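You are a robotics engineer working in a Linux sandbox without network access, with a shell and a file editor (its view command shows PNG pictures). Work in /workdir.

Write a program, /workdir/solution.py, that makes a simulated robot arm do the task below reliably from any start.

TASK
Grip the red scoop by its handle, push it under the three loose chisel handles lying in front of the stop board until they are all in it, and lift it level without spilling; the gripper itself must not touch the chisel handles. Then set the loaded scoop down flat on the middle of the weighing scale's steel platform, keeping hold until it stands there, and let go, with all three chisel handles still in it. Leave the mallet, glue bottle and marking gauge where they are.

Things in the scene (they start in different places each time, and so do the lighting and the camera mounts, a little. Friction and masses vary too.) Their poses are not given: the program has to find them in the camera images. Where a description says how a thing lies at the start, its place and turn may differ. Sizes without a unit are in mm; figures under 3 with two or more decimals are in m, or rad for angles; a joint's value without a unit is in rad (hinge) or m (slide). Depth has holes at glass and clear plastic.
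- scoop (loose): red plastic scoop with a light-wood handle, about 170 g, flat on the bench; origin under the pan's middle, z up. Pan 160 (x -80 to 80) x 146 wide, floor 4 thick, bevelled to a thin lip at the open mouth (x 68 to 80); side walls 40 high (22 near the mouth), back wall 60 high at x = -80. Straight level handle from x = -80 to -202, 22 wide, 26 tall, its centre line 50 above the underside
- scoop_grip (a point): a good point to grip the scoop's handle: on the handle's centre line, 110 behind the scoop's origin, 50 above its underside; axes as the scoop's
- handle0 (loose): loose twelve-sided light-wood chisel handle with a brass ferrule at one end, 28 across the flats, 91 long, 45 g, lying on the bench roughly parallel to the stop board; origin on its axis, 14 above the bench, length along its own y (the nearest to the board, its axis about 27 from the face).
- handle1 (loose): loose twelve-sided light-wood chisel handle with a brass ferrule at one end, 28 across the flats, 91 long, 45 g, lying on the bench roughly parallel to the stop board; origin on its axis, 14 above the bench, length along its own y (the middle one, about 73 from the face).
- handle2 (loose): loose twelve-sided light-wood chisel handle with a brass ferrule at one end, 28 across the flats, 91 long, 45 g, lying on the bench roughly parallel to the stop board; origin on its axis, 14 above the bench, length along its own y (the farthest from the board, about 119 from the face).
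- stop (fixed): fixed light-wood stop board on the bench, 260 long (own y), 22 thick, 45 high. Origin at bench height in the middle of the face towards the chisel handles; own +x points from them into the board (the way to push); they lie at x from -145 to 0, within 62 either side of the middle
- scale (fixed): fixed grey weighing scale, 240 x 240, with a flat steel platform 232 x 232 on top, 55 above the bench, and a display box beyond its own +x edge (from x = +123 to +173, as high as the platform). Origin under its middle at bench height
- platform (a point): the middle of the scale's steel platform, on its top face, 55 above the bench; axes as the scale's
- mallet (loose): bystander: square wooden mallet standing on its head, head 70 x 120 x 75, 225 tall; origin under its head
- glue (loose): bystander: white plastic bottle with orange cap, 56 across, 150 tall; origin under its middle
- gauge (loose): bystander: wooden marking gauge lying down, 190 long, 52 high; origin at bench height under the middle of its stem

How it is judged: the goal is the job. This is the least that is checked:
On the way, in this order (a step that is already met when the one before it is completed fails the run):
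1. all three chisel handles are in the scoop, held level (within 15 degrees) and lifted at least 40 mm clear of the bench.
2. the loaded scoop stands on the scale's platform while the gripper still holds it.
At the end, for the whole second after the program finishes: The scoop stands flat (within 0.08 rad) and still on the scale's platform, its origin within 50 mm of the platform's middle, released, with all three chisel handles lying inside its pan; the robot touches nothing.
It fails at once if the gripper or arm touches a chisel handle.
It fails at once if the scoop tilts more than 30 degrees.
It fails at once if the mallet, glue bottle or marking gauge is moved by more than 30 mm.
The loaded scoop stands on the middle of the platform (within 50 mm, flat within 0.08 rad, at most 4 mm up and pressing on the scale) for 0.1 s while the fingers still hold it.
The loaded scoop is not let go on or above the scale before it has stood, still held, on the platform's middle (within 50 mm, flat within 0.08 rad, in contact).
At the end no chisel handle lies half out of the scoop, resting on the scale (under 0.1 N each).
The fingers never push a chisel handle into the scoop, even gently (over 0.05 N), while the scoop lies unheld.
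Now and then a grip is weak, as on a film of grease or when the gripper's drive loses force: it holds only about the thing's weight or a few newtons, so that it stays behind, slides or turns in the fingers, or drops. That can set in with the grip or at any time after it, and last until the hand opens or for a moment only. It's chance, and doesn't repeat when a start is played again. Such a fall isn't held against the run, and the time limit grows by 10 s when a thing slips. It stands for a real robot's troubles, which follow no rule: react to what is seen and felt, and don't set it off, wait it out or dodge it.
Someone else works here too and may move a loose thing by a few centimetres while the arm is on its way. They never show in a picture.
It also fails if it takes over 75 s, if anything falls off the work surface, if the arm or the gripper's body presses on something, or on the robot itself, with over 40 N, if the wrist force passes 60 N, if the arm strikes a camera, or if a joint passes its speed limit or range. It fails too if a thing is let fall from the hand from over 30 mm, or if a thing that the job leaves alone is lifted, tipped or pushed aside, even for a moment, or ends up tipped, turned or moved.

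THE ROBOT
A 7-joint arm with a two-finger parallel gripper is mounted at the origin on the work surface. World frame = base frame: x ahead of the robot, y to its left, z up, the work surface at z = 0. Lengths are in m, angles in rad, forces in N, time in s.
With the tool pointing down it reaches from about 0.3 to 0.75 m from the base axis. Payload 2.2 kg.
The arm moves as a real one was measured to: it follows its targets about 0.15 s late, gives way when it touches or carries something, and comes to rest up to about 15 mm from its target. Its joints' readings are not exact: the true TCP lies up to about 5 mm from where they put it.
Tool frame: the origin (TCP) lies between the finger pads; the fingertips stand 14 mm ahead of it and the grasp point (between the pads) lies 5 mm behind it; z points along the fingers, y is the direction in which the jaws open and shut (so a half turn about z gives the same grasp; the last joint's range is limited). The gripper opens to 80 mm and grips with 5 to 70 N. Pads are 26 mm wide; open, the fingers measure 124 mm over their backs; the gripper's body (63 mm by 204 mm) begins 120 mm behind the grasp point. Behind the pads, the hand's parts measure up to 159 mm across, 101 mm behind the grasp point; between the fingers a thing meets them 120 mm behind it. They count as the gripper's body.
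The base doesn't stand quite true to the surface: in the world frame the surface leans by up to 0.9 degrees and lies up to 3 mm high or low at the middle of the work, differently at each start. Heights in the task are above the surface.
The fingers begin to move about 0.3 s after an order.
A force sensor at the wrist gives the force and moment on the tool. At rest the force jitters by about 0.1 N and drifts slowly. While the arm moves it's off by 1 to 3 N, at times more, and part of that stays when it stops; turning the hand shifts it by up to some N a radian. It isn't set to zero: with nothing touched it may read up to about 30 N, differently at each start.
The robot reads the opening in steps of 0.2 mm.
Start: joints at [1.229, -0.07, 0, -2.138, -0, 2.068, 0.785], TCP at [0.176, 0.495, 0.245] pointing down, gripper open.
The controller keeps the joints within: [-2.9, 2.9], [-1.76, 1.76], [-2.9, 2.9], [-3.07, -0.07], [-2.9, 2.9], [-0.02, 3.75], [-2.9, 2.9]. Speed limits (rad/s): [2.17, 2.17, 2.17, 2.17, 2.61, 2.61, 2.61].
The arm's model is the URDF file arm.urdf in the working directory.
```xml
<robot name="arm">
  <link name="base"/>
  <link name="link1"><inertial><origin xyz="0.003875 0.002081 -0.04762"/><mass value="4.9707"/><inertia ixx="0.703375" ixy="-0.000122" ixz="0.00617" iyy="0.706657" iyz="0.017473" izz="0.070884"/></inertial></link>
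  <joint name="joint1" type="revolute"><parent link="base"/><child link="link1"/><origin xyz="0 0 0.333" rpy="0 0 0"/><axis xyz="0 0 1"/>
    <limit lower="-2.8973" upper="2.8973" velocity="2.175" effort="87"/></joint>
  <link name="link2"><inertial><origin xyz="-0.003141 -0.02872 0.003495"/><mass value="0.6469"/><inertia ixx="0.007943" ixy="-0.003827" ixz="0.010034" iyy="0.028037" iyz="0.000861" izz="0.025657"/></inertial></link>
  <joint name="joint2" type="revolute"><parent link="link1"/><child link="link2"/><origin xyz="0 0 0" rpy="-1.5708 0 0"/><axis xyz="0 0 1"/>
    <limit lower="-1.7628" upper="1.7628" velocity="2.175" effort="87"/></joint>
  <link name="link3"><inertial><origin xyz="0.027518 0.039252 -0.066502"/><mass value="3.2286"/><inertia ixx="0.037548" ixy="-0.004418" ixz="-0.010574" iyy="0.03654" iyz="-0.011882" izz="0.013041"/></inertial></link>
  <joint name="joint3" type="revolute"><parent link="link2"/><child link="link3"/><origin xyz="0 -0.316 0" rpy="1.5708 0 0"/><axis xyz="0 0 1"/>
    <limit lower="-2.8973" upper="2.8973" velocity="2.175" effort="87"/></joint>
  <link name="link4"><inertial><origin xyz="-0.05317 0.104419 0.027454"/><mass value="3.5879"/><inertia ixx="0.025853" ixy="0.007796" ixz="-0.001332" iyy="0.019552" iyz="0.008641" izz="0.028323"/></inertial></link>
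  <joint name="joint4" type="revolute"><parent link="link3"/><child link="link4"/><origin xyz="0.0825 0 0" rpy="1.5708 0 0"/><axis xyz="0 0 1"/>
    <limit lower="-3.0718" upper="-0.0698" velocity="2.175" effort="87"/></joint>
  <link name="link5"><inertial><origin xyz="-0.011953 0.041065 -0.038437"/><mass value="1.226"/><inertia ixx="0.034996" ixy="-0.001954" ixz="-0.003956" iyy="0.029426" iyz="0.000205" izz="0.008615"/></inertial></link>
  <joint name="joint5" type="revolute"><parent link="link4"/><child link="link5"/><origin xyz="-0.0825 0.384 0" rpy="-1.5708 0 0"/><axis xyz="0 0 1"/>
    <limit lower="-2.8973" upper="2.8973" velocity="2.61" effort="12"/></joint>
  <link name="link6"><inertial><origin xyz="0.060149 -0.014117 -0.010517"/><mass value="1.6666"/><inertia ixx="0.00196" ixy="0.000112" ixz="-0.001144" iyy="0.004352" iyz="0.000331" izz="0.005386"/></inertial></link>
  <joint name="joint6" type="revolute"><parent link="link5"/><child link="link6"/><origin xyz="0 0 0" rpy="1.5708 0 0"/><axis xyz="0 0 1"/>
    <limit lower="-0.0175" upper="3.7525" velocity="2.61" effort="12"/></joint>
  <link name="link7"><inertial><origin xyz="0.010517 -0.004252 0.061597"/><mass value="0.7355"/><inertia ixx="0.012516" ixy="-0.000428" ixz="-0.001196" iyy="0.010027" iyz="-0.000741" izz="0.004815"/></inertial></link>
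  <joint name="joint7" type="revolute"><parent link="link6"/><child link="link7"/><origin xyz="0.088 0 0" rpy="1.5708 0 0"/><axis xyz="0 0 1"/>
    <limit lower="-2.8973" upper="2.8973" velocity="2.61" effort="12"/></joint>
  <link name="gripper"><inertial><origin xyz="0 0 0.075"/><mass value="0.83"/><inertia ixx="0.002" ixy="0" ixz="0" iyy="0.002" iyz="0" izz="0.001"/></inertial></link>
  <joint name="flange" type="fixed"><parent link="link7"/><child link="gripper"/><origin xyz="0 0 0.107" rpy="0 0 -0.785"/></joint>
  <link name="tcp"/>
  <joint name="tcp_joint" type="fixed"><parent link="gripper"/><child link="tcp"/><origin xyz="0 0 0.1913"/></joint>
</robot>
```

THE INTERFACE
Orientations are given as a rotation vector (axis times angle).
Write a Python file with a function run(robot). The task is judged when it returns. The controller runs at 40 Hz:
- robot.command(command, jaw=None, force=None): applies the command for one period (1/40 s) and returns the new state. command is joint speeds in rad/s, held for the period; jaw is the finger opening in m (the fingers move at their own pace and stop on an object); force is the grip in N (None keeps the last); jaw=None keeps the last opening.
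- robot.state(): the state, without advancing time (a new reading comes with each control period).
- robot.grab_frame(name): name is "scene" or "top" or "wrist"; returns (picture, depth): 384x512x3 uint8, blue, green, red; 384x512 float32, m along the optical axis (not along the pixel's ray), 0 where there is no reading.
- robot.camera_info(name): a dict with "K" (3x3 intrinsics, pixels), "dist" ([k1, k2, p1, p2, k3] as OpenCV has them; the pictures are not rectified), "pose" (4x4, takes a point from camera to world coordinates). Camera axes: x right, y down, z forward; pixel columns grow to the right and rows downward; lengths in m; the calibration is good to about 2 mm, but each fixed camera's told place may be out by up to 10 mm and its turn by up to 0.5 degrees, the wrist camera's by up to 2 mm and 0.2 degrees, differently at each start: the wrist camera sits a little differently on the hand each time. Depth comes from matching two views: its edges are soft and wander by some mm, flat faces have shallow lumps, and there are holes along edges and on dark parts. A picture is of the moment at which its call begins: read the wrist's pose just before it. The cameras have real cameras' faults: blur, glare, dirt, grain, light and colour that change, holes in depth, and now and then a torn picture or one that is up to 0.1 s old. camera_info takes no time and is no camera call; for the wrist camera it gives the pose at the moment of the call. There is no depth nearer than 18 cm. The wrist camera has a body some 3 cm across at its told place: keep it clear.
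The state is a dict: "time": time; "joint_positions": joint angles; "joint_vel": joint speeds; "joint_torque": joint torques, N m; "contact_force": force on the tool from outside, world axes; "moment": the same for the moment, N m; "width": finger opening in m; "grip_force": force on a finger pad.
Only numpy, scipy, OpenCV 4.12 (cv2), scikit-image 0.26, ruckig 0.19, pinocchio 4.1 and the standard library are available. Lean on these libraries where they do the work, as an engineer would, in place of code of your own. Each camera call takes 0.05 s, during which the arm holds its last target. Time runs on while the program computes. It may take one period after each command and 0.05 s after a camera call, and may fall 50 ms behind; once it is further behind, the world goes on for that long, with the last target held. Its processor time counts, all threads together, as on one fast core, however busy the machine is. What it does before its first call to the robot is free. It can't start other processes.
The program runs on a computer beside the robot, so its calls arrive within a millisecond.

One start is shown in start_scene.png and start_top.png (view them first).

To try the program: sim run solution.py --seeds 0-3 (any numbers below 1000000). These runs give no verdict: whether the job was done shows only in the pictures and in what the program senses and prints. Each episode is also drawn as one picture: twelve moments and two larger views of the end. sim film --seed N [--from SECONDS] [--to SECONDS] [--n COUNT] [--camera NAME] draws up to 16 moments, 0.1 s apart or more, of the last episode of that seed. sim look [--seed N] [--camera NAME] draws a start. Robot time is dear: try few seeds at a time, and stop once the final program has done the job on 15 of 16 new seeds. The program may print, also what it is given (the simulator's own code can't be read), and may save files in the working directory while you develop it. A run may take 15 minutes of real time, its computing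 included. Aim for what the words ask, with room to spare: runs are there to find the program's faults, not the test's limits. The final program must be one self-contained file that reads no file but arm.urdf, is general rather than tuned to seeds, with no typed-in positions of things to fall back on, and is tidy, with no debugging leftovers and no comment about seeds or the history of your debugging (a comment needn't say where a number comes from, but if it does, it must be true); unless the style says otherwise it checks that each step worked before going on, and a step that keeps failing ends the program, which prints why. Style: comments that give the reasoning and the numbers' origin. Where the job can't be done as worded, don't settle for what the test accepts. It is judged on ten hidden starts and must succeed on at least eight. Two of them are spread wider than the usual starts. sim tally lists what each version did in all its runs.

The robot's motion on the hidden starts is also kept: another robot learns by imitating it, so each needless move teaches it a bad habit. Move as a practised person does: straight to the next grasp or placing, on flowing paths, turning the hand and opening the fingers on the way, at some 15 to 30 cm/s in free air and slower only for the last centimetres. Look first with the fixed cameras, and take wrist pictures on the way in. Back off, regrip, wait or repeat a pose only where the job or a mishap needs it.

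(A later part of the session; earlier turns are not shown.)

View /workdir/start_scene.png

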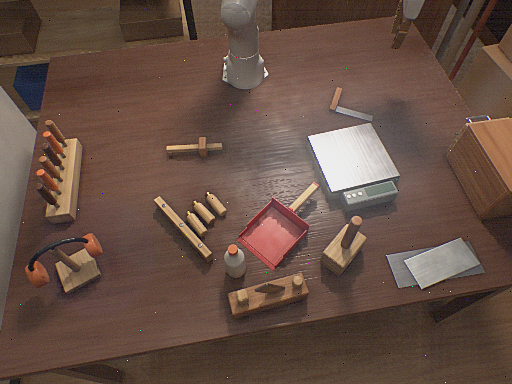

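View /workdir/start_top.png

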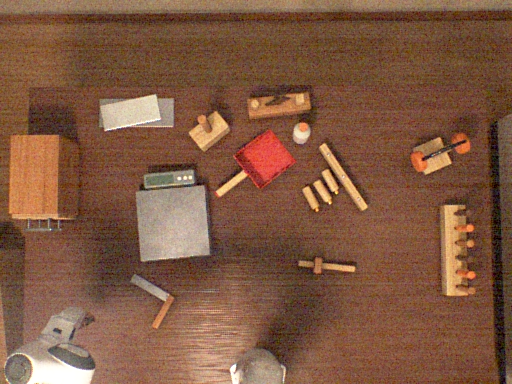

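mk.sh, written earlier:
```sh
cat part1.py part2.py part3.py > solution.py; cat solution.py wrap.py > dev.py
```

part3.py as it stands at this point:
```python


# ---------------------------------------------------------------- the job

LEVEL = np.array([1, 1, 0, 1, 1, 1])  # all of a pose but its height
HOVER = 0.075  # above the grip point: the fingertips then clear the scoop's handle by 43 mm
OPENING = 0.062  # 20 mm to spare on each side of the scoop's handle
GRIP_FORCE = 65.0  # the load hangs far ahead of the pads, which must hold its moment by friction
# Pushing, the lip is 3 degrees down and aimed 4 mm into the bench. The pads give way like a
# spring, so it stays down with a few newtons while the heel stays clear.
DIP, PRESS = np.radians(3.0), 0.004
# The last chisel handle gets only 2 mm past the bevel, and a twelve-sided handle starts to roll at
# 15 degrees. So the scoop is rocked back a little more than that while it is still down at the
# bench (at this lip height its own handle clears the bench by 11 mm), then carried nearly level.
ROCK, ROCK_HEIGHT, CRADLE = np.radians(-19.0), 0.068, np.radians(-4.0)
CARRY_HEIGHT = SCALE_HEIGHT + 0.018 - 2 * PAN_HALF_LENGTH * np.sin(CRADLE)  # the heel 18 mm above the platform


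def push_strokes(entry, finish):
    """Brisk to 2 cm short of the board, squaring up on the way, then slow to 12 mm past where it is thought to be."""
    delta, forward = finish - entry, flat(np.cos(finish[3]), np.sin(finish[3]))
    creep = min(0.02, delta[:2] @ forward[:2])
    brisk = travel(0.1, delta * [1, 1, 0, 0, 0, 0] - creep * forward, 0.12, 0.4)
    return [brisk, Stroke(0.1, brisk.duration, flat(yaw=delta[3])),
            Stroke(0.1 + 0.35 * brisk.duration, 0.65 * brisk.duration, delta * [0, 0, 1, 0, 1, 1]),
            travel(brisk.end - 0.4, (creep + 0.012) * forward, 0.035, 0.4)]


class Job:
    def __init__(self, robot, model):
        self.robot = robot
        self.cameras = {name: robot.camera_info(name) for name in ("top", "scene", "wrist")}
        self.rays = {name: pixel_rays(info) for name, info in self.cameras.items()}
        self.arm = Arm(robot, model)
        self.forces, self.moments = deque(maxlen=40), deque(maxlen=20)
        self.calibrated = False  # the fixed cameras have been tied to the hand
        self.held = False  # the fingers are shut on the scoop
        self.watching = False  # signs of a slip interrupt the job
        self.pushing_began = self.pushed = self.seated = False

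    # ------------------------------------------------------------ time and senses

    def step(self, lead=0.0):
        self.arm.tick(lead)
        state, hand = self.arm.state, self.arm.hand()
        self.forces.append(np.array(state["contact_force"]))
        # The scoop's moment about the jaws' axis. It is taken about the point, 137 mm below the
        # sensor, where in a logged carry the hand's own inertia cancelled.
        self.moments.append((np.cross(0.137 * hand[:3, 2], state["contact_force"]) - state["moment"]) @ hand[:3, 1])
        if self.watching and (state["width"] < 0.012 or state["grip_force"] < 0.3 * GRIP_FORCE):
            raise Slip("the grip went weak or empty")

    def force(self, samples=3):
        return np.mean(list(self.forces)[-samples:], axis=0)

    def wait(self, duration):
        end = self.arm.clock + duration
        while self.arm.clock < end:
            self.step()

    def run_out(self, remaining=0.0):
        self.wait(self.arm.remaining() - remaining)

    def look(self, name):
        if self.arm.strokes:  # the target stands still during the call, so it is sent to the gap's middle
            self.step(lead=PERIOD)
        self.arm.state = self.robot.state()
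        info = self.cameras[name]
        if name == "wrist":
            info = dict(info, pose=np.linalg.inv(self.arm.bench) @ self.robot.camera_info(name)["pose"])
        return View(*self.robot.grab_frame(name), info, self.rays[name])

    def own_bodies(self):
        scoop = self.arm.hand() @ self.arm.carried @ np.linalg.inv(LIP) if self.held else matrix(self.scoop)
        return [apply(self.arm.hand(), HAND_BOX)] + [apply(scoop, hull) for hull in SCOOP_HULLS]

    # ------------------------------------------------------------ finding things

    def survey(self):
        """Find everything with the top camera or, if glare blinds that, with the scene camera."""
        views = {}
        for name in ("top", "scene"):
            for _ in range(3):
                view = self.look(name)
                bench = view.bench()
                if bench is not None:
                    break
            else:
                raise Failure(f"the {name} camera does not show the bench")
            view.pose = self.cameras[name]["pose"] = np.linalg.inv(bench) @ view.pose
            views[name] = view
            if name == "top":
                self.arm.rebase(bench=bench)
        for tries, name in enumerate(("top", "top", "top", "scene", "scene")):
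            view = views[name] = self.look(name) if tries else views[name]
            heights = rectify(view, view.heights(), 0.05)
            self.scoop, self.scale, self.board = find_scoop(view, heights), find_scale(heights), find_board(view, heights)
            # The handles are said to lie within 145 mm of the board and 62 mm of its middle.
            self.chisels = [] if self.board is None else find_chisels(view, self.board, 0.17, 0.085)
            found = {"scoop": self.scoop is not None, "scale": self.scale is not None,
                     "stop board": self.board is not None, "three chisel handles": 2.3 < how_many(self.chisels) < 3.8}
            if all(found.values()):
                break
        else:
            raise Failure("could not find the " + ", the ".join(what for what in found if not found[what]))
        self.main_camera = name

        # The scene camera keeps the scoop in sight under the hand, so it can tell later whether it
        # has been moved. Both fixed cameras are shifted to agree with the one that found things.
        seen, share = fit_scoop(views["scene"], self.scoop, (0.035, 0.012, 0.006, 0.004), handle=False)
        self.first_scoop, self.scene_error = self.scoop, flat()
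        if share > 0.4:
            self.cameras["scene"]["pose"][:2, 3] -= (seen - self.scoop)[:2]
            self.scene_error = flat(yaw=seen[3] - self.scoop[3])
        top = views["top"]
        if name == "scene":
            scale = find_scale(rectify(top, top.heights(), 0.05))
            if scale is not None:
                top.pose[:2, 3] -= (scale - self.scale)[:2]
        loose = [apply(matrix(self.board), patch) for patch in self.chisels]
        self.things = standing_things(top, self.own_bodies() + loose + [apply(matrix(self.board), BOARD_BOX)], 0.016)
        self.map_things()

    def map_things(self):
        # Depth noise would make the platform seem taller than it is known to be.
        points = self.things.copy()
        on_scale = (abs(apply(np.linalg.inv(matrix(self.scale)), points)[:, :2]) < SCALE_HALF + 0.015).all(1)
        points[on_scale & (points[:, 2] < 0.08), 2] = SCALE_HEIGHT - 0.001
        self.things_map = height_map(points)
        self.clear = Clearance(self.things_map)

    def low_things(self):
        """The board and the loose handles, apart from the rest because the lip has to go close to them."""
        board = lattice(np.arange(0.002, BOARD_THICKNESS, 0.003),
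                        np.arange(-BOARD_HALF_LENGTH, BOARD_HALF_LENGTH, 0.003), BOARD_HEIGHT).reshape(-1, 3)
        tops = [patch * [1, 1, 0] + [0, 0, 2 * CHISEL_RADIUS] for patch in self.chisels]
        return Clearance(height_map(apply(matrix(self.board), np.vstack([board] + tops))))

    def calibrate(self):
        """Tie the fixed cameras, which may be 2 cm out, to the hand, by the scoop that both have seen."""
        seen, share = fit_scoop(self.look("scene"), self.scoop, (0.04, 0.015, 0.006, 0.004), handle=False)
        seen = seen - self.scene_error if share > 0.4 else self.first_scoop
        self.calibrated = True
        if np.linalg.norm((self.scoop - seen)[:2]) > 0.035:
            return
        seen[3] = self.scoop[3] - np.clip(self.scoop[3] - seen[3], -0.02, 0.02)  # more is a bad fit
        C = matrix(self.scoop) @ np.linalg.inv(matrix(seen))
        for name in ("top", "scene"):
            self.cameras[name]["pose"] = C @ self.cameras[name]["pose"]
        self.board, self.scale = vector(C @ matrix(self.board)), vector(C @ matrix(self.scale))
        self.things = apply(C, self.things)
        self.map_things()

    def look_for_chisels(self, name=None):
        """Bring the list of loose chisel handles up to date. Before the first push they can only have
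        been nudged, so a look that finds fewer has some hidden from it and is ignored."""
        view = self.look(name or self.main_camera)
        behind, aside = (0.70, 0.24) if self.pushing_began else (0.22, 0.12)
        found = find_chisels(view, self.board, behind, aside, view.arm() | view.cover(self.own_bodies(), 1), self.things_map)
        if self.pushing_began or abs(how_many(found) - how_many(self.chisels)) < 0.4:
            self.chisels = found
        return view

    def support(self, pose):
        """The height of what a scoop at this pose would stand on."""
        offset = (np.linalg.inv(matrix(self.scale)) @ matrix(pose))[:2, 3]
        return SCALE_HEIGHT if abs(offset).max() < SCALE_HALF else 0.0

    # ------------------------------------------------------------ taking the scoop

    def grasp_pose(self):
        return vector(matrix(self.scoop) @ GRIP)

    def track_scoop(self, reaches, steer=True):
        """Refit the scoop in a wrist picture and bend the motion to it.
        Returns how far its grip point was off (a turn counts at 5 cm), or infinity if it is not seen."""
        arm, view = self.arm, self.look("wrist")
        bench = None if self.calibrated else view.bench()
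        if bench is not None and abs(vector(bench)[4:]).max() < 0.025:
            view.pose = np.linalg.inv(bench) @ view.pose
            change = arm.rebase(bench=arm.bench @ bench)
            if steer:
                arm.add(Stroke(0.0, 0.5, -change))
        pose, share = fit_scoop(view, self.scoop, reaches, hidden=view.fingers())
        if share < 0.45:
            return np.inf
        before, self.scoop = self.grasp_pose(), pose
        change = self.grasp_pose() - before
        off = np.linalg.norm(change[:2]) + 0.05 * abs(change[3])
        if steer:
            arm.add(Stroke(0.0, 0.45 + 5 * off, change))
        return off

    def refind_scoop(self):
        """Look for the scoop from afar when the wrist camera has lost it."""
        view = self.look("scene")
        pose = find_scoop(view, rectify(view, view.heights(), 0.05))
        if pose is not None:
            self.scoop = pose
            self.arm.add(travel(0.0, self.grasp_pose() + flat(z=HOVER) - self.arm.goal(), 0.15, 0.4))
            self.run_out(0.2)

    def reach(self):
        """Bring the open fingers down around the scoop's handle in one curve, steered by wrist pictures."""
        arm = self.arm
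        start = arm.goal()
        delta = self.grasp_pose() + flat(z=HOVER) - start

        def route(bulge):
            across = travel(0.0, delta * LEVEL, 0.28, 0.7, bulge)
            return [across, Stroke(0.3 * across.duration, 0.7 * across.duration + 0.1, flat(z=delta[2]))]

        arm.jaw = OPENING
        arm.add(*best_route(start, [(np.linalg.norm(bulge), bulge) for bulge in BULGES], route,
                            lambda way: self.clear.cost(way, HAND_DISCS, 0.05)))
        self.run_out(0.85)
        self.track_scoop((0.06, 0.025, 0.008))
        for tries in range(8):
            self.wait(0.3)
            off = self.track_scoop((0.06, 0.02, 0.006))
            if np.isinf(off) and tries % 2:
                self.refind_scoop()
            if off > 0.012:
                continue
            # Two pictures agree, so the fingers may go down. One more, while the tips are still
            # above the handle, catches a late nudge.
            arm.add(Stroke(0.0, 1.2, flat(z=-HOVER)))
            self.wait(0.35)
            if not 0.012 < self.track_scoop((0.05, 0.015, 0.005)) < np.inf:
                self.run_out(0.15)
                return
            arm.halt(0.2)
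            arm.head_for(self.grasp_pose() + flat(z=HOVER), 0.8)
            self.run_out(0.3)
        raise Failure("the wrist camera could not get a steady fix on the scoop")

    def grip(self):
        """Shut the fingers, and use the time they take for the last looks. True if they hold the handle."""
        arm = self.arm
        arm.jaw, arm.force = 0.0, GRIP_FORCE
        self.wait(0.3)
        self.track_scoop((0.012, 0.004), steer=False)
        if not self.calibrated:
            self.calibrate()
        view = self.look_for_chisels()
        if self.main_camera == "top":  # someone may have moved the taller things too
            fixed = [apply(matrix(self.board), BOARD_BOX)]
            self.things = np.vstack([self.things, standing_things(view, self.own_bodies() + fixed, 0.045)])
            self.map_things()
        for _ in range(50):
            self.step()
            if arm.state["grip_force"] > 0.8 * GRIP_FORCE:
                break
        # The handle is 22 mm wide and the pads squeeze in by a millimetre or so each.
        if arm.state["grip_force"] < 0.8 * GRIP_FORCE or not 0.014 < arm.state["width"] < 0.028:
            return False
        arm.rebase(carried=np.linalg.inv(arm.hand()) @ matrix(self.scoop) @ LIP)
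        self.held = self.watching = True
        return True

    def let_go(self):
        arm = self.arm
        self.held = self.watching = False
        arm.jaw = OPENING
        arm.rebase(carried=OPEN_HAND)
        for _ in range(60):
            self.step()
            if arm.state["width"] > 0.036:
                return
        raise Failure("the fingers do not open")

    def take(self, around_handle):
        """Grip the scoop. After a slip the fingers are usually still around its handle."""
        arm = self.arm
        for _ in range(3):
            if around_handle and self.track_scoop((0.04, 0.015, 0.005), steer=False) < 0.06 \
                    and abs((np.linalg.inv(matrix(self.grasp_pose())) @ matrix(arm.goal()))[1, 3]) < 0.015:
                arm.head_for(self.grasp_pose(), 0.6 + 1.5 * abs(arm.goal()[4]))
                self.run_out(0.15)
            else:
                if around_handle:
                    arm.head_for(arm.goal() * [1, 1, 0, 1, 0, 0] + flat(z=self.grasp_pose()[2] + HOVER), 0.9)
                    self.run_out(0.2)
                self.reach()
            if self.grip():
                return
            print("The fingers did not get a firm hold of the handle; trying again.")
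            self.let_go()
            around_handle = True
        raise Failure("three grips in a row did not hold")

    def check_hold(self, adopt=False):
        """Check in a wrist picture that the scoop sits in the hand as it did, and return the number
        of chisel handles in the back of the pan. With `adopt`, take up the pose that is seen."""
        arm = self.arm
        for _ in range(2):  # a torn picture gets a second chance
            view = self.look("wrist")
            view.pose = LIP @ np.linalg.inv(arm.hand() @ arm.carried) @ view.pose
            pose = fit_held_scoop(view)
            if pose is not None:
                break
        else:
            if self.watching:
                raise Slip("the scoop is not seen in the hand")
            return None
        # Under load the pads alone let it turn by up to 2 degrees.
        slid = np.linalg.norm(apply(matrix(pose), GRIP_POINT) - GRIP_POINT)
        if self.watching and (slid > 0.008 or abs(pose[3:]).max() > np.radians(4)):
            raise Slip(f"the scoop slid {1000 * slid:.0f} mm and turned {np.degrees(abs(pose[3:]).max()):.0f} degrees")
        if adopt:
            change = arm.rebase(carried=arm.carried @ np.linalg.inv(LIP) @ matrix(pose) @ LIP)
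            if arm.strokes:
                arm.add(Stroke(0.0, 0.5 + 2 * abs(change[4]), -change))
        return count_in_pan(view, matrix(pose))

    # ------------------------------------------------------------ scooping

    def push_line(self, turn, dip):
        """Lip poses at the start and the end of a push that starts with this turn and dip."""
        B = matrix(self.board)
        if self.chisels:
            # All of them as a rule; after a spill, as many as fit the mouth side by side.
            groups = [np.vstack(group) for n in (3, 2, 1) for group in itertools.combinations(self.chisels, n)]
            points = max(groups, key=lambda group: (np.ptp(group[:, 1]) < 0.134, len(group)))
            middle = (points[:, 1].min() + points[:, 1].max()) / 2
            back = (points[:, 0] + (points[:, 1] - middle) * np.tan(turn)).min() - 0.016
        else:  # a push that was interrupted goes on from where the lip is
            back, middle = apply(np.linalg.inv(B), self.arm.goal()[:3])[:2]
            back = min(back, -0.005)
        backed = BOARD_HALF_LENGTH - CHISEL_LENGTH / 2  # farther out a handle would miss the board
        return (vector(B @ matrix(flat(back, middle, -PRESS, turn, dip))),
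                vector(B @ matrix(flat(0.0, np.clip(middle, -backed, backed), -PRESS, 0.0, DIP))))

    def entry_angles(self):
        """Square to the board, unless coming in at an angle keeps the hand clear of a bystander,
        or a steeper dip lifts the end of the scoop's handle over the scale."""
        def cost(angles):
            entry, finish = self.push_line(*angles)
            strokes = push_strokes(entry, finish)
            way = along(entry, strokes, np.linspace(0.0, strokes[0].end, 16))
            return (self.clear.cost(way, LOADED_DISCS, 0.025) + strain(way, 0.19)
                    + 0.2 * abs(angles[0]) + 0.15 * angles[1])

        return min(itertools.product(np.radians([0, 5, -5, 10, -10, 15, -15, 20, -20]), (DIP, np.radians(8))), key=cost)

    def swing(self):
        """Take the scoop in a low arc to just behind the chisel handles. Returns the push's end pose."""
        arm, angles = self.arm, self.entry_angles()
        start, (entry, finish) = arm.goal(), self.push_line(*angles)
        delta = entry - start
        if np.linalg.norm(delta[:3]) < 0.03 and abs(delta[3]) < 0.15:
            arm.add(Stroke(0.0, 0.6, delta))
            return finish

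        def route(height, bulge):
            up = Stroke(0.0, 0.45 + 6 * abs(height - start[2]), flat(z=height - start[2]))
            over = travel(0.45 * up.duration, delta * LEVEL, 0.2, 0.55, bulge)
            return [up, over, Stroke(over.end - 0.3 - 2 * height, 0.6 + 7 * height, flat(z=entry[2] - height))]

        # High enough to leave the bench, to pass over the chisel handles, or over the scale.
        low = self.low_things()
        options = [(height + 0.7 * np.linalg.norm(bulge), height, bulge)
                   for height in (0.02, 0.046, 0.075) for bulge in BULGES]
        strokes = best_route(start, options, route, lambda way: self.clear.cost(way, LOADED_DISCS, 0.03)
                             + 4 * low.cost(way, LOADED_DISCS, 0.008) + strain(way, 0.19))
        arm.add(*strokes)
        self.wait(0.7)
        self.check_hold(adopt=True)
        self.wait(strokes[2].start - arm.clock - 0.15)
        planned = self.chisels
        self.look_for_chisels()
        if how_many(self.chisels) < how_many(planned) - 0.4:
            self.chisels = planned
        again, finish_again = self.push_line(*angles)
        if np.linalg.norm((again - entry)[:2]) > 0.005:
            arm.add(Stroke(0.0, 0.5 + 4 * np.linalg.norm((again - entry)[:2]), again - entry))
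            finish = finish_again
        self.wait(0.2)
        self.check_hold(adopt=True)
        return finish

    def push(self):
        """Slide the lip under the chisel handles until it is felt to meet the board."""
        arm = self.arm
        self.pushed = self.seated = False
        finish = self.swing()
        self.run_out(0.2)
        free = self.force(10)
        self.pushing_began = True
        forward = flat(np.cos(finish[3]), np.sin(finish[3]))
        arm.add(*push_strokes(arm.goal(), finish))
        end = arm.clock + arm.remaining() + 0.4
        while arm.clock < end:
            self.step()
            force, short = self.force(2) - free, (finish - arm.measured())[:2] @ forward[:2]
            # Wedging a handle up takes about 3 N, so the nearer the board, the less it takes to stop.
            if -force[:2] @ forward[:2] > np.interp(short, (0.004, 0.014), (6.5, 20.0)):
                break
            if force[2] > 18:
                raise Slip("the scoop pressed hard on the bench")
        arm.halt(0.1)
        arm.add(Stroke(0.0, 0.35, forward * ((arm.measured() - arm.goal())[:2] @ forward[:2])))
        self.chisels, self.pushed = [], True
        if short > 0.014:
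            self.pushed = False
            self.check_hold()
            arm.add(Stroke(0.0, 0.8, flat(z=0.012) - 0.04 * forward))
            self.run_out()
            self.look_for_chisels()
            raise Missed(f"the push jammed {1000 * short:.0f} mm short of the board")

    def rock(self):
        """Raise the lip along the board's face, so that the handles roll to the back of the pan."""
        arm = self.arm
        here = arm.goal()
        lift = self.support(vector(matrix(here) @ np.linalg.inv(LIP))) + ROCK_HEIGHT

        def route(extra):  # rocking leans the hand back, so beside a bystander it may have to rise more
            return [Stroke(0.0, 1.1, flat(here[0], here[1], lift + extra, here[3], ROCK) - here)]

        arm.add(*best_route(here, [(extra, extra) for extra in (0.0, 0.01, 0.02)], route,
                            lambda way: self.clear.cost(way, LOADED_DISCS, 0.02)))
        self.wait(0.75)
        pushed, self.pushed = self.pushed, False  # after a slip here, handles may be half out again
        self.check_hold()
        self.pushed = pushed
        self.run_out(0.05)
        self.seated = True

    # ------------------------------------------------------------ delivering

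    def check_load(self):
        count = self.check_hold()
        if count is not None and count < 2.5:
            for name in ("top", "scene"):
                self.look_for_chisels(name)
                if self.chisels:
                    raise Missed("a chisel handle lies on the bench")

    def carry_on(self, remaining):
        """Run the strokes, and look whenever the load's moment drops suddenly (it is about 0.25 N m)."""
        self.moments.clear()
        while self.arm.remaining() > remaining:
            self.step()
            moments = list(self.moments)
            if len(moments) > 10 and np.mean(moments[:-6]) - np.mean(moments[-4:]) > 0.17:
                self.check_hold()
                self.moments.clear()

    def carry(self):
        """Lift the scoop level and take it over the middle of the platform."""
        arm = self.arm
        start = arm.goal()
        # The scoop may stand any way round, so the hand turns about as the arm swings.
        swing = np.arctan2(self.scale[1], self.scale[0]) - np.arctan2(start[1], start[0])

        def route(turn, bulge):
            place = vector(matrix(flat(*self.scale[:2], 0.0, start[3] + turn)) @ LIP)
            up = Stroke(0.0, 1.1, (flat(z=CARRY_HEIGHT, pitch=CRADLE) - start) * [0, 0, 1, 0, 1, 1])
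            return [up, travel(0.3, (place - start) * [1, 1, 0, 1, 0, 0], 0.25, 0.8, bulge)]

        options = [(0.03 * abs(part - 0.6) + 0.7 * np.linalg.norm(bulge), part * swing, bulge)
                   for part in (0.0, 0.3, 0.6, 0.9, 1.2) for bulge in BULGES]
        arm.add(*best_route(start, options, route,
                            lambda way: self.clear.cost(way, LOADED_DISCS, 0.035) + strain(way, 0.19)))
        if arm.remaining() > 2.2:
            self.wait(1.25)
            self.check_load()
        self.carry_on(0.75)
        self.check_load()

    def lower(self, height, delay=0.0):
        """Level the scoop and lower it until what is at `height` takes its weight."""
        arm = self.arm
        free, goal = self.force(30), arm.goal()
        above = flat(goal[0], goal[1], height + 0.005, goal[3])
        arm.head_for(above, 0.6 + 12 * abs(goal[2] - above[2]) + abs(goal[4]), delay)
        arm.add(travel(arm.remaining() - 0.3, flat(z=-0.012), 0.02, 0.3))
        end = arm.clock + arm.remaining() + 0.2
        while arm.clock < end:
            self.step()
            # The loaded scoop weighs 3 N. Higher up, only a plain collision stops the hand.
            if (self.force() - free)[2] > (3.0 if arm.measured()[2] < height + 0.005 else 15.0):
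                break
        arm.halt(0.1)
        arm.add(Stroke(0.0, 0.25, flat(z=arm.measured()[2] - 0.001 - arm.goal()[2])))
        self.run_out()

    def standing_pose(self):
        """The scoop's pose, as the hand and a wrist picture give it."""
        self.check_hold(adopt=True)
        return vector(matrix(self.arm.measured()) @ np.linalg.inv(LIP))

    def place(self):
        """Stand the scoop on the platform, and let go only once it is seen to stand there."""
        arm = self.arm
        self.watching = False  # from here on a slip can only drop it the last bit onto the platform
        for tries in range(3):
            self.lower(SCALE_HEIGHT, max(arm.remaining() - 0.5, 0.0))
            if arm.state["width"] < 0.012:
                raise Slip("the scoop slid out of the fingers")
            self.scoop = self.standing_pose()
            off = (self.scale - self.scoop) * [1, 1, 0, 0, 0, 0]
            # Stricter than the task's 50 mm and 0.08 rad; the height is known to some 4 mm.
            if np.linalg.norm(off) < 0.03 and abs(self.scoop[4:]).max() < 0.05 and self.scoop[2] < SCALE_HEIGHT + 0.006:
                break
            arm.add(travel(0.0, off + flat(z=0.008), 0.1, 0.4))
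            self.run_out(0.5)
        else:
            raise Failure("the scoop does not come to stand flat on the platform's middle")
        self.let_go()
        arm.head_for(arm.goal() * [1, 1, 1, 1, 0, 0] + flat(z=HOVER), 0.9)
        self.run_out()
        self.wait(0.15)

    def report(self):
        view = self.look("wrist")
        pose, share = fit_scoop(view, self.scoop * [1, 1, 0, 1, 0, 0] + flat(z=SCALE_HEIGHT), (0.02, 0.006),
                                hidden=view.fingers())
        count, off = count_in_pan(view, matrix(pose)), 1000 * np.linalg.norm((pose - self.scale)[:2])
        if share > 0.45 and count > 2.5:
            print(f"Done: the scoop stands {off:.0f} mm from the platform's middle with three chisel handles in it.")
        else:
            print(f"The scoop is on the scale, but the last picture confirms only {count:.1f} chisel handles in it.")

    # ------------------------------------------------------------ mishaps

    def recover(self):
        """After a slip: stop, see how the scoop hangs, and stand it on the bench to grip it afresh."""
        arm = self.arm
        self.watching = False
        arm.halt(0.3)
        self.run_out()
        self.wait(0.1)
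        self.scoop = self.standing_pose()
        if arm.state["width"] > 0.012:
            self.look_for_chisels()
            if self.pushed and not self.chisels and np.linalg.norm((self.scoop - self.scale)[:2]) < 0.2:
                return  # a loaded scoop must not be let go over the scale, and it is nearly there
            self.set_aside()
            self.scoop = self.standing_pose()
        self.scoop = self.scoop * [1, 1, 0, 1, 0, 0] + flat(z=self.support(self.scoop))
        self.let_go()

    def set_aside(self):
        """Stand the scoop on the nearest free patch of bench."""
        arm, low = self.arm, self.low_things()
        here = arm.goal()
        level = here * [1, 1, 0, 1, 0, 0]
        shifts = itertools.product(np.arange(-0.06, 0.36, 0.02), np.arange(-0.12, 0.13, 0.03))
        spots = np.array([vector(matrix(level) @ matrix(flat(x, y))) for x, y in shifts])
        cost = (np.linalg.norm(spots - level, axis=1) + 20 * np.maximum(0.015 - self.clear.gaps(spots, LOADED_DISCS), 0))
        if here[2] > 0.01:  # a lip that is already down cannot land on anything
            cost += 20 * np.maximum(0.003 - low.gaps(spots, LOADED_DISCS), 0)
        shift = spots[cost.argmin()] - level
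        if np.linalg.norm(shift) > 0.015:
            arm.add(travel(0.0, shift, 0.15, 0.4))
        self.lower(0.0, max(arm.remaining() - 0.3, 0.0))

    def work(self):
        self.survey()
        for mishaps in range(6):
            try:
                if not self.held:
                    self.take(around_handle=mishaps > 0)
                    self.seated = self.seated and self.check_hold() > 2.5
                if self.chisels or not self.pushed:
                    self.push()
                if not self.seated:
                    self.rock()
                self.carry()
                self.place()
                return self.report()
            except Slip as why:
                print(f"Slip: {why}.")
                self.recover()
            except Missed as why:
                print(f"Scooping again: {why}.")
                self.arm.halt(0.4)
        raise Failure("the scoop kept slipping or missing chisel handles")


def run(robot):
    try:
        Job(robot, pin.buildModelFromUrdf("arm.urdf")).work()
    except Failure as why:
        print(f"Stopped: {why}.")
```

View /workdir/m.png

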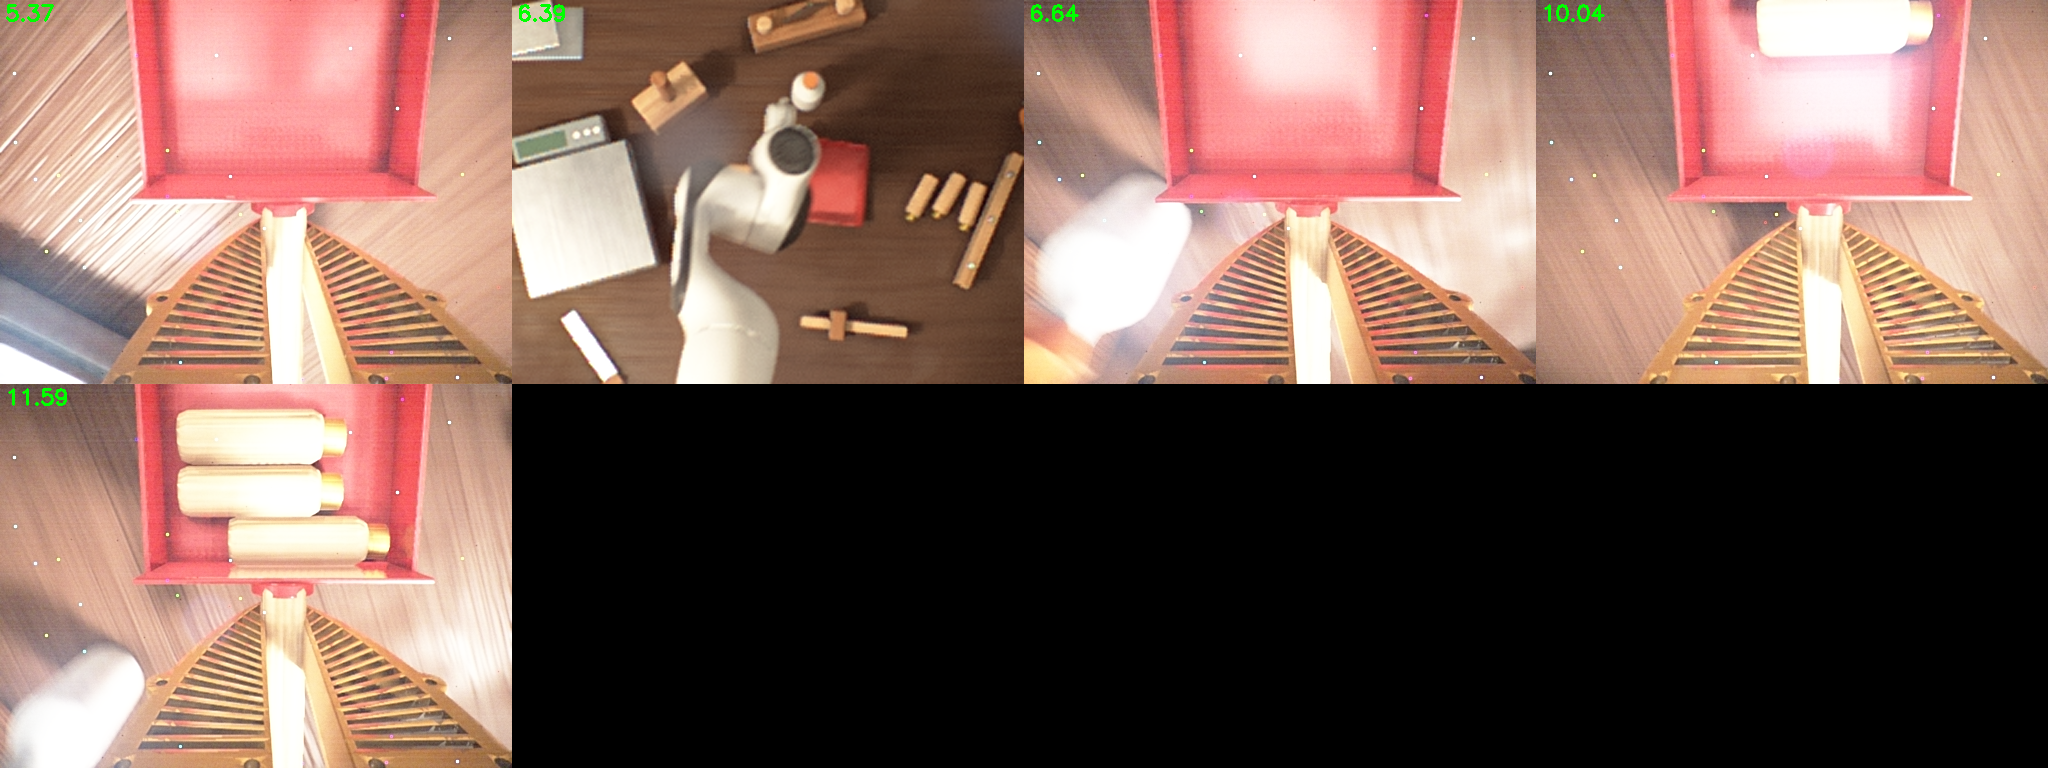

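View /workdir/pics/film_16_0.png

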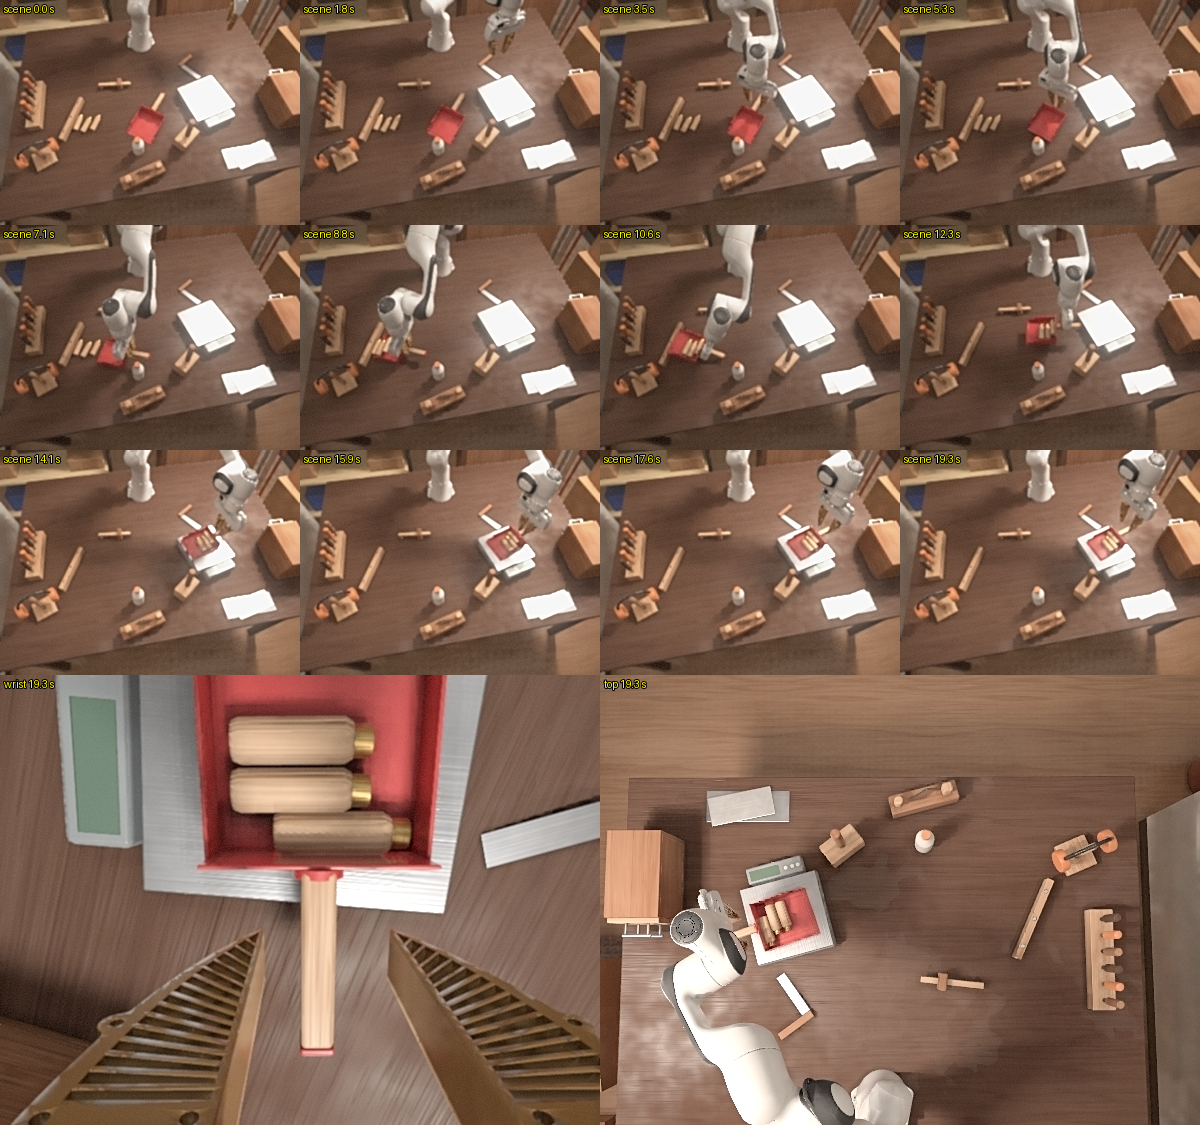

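```bash
cd /workdir; python3 - <<'E'
s=open('part3.py').read()
def rep(a,b):
    global s
    assert a in s,a
    s=s.replace(a,b)
rep("GRIP_FORCE = 65.0","GRIP_FORCE = 70.0")
a=s.index("    def check_hold");b=s.index("    # ------------------------------------------------------------ scooping")
s=s[:a]+'''    def check_hold(self, creep=LOADED_CREEP):
        """Measure the scoop in the hand with a wrist picture. A turn of up to `creep` is made up for;
        more is a slip. Returns the number of chisel handles in the back of the pan, None if unseen."""
        arm = self.arm
        for _ in range(2):  # a torn picture gets a second chance
            view = self.look("wrist")
            view.pose = LIP @ np.linalg.inv(arm.hand() @ arm.carried) @ view.pose
            pose = fit_held_scoop(view)
            if pose is not None:
                break
        else:
            if self.watching:
                raise Slip("the scoop is not seen in the hand")
            return None
        slid, turned = np.linalg.norm(apply(matrix(pose), GRIP_POINT) - GRIP_POINT), abs(pose[3:]).max()
        if self.watching and (slid > 0.008 or turned > creep):
            raise Slip(f"the scoop slid {1000 * slid:.0f} mm and turned {np.degrees(turned):.0f} degrees")
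        change = arm.rebase(carried=arm.carried @ np.linalg.inv(LIP) @ matrix(pose) @ LIP)
        if arm.strokes:
            arm.add(Stroke(0.0, 0.5 + 2 * abs(change[4]), -change))
        return count_in_pan(view, matrix(pose))

'''+s[b:]
rep('''        self.wait(0.7)
        self.check_hold(adopt=True)
''','''        if strokes[2].start - arm.clock > 1.2:
            self.wait(0.7)
            self.check_hold(EMPTY_CREEP)
''')
rep('''        self.wait(0.2)
        self.check_hold(adopt=True)''','''        self.wait(0.2)
        self.check_hold(EMPTY_CREEP)''')
rep("self.check_hold(adopt=True)","self.check_hold()")
rep("CARRY_HEIGHT =","""# A sound grip lets the scoop creep by about 1 degree when empty, and was seen to allow up to 5 when
# loaded. A weak one leaves the lip on the bench: 6 degrees at the least lift, 13 or more when loaded.
EMPTY_CREEP, LOADED_CREEP = np.radians(3.5), np.radians(7.0)
CARRY_HEIGHT =""")
rep("(creep + 0.012) * forward, 0.035, 0.4)","(creep + 0.012) * forward, 0.028, 0.4)")
rep("creep = min(0.02,","creep = min(0.016,");rep("Brisk to 2 cm short","Brisk to 16 mm short")
rep("creep = min(0.016,","slow = min(0.016,");rep("- creep * forward","- slow * forward");rep("(creep + 0.012)","(slow + 0.012)")
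rep("(6.5, 20.0)","(5.5, 20.0)")
rep('''        arm.add(Stroke(0.0, 0.35, forward * ((arm.measured() - arm.goal())[:2] @ forward[:2])))
''','''        # Rubbing up the board would twist the scoop in the pads. So the push is taken off, with the
        # 2 mm that the pads gave, and the 3 mm that the lip runs ahead while the scoop is rocked.
        arm.add(Stroke(0.0, 0.3, forward * ((arm.measured() - arm.goal())[:2] @ forward[:2] - 0.002)),
                Stroke(0.1, 0.5, -0.003 * forward))
''')
rep('''        self.run_out(0.05)
        self.seated = True''','''        self.run_out(0.15)
        self.seated = True''')
rep("self.wait(0.75)\n","self.wait(0.8)\n")
open('part3.py','w').write(s)
E
sh mk.sh; sim run dev.py --seeds 7-11
```

```text
seed 7: ran (23.31 s, 0.13 s of it while the program computed)
  peaks (forces smoothed over 0.04 s; joint_speed as a share of its limit): {'wrist_N': 7.33, 'joint_speed': 0.43}
  printed:
    0.00-0.23 survey ('top', array([702.3, -41.3, -11.9]), array([ 535. , -376.4, -119.4]), array([587.5, 377.5]), 2.93)
    2.51-2.58 track_scoop 4.5
    2.86-2.93 track_scoop 3.7
    3.26-3.33 track_scoop 0.5
    4.26-4.31 track_scoop 0.8
    4.31-4.36 calibrate [ 535.4 -377.  -118.3]
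    4.36-4.41 look_for_chisels (3, 2.94)
    4.73-4.73 entry_angles [5. 3.]
       route risk 0.035 bulge 0.03 top 0.020
    Slip: the grip went weak or empty.
    5.36-5.41 check_hold (0.0, array([ -1.5,  -1.6, -13.7,  -0.6,   0.3,  -0.5]))
    5.36-5.41 standing_pose [696.4 -36.9  -0.2 -11.2   0.    0. ]
    5.41-5.46 look_for_chisels (3, 2.94)
    7.11-7.16 check_hold (0.3, array([ 3.9,  2. ,  5.4,  0.9, -0. ,  0.2]))
    7.11-7.16 standing_pose [696.4 -38.5  -0.2 -10.4   0.1   0. ]
    4.96-7.66 recover False
    7.66-7.71 track_scoop 0.4
    8.43-8.48 track_scoop 0.1
    8.48-8.53 look_for_chisels (3, 2.94)
    8.91-8.91 entry_angles [5. 3.]
       route risk 0.035 bulge 0.03 top 0.020
    9.61-9.68 check_hold (0.11, array([-0.5,  0.3, -1.2, -0.3,  0.6, -0. ]))
    11.03-11.11 look_for_chisels (3, 2.95)
    11.28-11.36 check_hold (0.11, array([ 0.6,  0.2, -0. , -0.1, -0. ,  0. ]))
    8.91-14.21 push [ 2.9  7.  -3.7 -0.1  3.4  0.1]
    15.01-15.08 check_hold (1.1, array([-0.4, -0. , -0.9,  0.2,  0.4,  0. ]))
       route risk 0.007 bulge 0.03 top 0.084
    16.68-16.76 check_hold (3.15, array([-3.3, -0. , -5.9,  0. ,  3.4,  0. ]))
    18.68-18.76 check_hold (3.13, array([ 0.2,  0.2, -0.5,  0.2, -0.3,  0. ]))
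    20.33-20.38 check_hold (3.15, array([-0.3, -0.3,  0.2, -0.1,  0.3,  0. ]))
    20.33-20.38 standing_pose [574.1 377.9  57.1 -56.9  -0.    0.1]
    Done: the scoop stands 1 mm from the platform's middle with three chisel handles in it.
    log logs/a3d8.pkl
seed 8: ran (18.53 s, 0.23 s of it while the program computed)
  peaks (forces smoothed over 0.04 s; joint_speed as a share of its limit): {'wrist_N': 9.4, 'joint_speed': 0.57}; upsets: ['scoop was moved 16 mm at 2.6 s']
  printed:
    0.00-0.26 survey ('top', array([533.6, -51.1, -27.8]), array([ 448.4, -310.8,  -90.6]), array([512.3, 287.3]), 2.7)
    2.16-2.23 track_scoop 8.6
    2.51-2.58 track_scoop 4.5
    2.91-2.98 track_scoop 16.5
    3.76-3.81 track_scoop 0.6
    4.11-4.18 track_scoop 0.6
    5.11-5.16 track_scoop 1.4
    5.16-5.21 calibrate [ 458.3 -303.8  -89.5]
    5.21-5.26 look_for_chisels (3, 2.71)
    5.58-5.58 entry_angles [0. 3.]
       route risk 0.013 bulge 0.00 top 0.020
    6.28-6.36 check_hold (0.23, array([ 0. , -0.2, -0.2, -0. ,  0.1, -0.1]))
    7.01-7.08 look_for_chisels (3, 2.71)
    7.26-7.33 check_hold (0.23, array([ 0.1, -0.2, -0. ,  0.1,  0.1, -0. ]))
    5.58-9.98 push [ 0.1 -5.3 -4.4  0.1  3.3 -0.1]
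    10.78-10.86 check_hold (0.83, array([-0.7,  0.1, -2.5,  0. ,  0.5,  0. ]))
    12.46-12.53 check_hold (3.17, array([-1.3, -0.1, -2.5, -0. ,  1.4,  0. ]))
    13.73-13.81 check_hold (3.23, array([ 1. ,  0.1,  0.4,  0.1, -1. ,  0. ]))
    15.56-15.61 check_hold (3.31, array([-0.8, -0.1, -0.5, -0. ,  0.7,  0. ]))
    15.56-15.61 standing_pose [511.3 296.7  54.2 -51.4   0.5   0.2]
    Done: the scoop stands 1 mm from the platform's middle with three chisel handles in it.
    log logs/241d.pkl
seed 9: ran (18.72 s, 0.12 s of it while the program computed)
  peaks (forces smoothed over 0.04 s; joint_speed as a share of its limit): {'wrist_N': 8.0, 'joint_speed': 0.44}; upsets: ['scoop was moved 22 mm at 2.7 s']
  printed:
    0.00-0.22 survey ('top', array([679.9,  13.7, -23.6]), array([ 636.4, -290. ,  -92.5]), array([628.8, 290.1]), 3.2)
    2.24-2.32 track_scoop 11.7
    2.59-2.67 track_scoop 4.6
    2.99-3.07 track_scoop 22.1
    3.84-3.89 track_scoop 0.6
    4.19-4.27 track_scoop 0.3
    5.19-5.24 track_scoop 1.1
    5.24-5.29 calibrate [ 632.8 -295.4  -91.3]
    5.29-5.34 look_for_chisels (3, 3.13)
    5.67-5.67 entry_angles [0. 3.]
       route risk 0.049 bulge 0.03 top 0.046
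    6.37-6.44 check_hold (0.25, array([-0.5, -1. , -1.5, -0. ,  0.5,  0. ]))
    7.22-7.29 look_for_chisels (3, 3.17)
    7.47-7.54 check_hold (0.24, array([ 0.2, -0.1, -0. ,  0.1,  0. ,  0. ]))
    5.67-10.52 push [ 0.7  3.6 -4.2  0.   3.6 -0.2]
    11.32-11.39 check_hold (1.0, array([-0.6, -0.5, -2.3, -0.1,  0.5,  0. ]))
       route risk 0.106 bulge 0.00 top 0.084
    12.99-13.07 check_hold (3.18, array([-2.3, -0.6, -4.5, -0.5,  2.4,  0. ]))
    13.49-13.57 check_hold (3.24, array([-0.3,  0.1, -0.2,  0.1,  0.3,  0. ]))
    14.12-14.19 check_hold (3.3, array([ 0.7,  0.1,  0.2,  0. , -0.6,  0. ]))
    15.74-15.79 check_hold (3.26, array([-0. , -0.1, -0.5, -0. ,  0. ,  0. ]))
    15.74-15.79 standing_pose [615.  284.   56.3 -61.7  -0.3   0.1]
    Done: the scoop stands 1 mm from the platform's middle with three chisel handles in it.
    log logs/7e7c.pkl
seed 10: ran (17.95 s, 0.23 s of it while the program computed)
  peaks (forces smoothed over 0.04 s; joint_speed as a share of its limit): {'wrist_N': 8.82, 'joint_speed': 0.38}
  printed:
    0.00-0.26 survey ('top', array([562.6,   6.4, -16.1]), array([ 591.4, -306.7,  -93.3]), array([552.1, 344.8]), 3.09)
    2.11-2.18 track_scoop 9.3
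    2.46-2.53 track_scoop 3.0
    2.86-2.93 track_scoop 0.8
    3.86-3.91 track_scoop 0.7
    3.91-3.96 calibrate [ 598.5 -310.8  -92.4]
    3.96-4.01 look_for_chisels (3, 3.11)
    4.33-4.33 entry_angles [0. 3.]
    5.03-5.11 check_hold (0.28, array([ 0.5,  0.2, -0.4, -0.8,  0.2, -0. ]))
    6.01-6.08 look_for_chisels (3, 3.11)
    6.26-6.33 check_hold (0.32, array([ 0.5,  0.5, -0. ,  1.3, -0.1,  0. ]))
    4.33-9.08 push [ 1.2  0.4 -4.7  0.1  3.4 -0.1]
    9.88-9.96 check_hold (0.98, array([-0.9,  0.4, -0.3, -0.3,  0.1, -0. ]))
    11.56-11.63 check_hold (3.33, array([-1.1, -0.4, -3.3, -0.1,  0.8,  0. ]))
    12.98-13.06 check_hold (3.45, array([ 0.8,  0.3,  0.1,  0.3, -0.5,  0. ]))
    14.91-14.96 check_hold (3.48, array([ 0.3, -0.4,  1.1, -0.4, -0.7,  0. ]))
    14.91-14.96 standing_pose [550.6 340.   55.  -57.4  -1.    0.2]
    Done: the scoop stands 1 mm from the platform's middle with three chisel handles in it.
    log logs/a5ab.pkl
seed 11: ran (17.94 s, 0.14 s of it while the program computed)
  peaks (forces smoothed over 0.04 s; joint_speed as a share of its limit): {'wrist_N': 13.98, 'joint_speed': 0.56}
  printed:
    0.00-0.24 survey ('top', array([ 679.4, -139.1,  -32. ]), array([ 418.7, -274.5,  -97.9]), array([512.2, 261.2]), 2.9)
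    2.67-2.74 track_scoop inf
    3.02-3.09 track_scoop 11.4
    3.42-3.49 track_scoop 1.0
    4.42-4.47 track_scoop 1.3
    4.47-4.52 calibrate [ 433.4 -278.6  -96.9]
    4.52-4.57 look_for_chisels (3, 3.03)
    4.89-4.89 entry_angles [-5.  8.]
       route risk 0.062 bulge 0.03 top 0.020
    5.59-5.67 check_hold (0.31, array([ 0.8, -0.6, -0.3,  0.8,  0.1, -0.1]))
    6.94-7.02 look_for_chisels (3, 3.13)
    7.19-7.27 check_hold (0.23, array([-1.1, -0.4,  0.1, -0.5,  0. , -0.1]))
    4.89-9.77 push [-7.2  0.3 -4.2  0.2  3.2 -0.1]
    10.57-10.64 check_hold (1.19, array([-2.2, -0.5, -5.1, -0.3,  2.1,  0. ]))
    12.29-12.37 check_hold (3.14, array([-2.8, -0.3, -5.1, -0.1,  3. ,  0. ]))
    13.29-13.37 check_hold (3.26, array([ 0.3,  0.1,  0. ,  0. , -0.2,  0. ]))
    14.97-15.02 check_hold (3.31, array([-0.5,  0.1, -0.9, -0.1,  0.4,  0. ]))
    14.97-15.02 standing_pose [518.4 260.   54.9 -62.1   0.3   0.2]
    Done: the scoop stands 1 mm from the platform's middle with three chisel handles in it.
    log logs/ecca.pkl
seed 7 drawn, picture: /workdir/pics/film_21_7.png
seed 8 drawn, picture: /workdir/pics/film_21_8.png
seed 9 drawn, picture: /workdir/pics/film_21_9.png
seed 10 drawn, picture: /workdir/pics/film_21_10.png
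seed 11 drawn, picture: /workdir/pics/film_21_11.png
5 run
```

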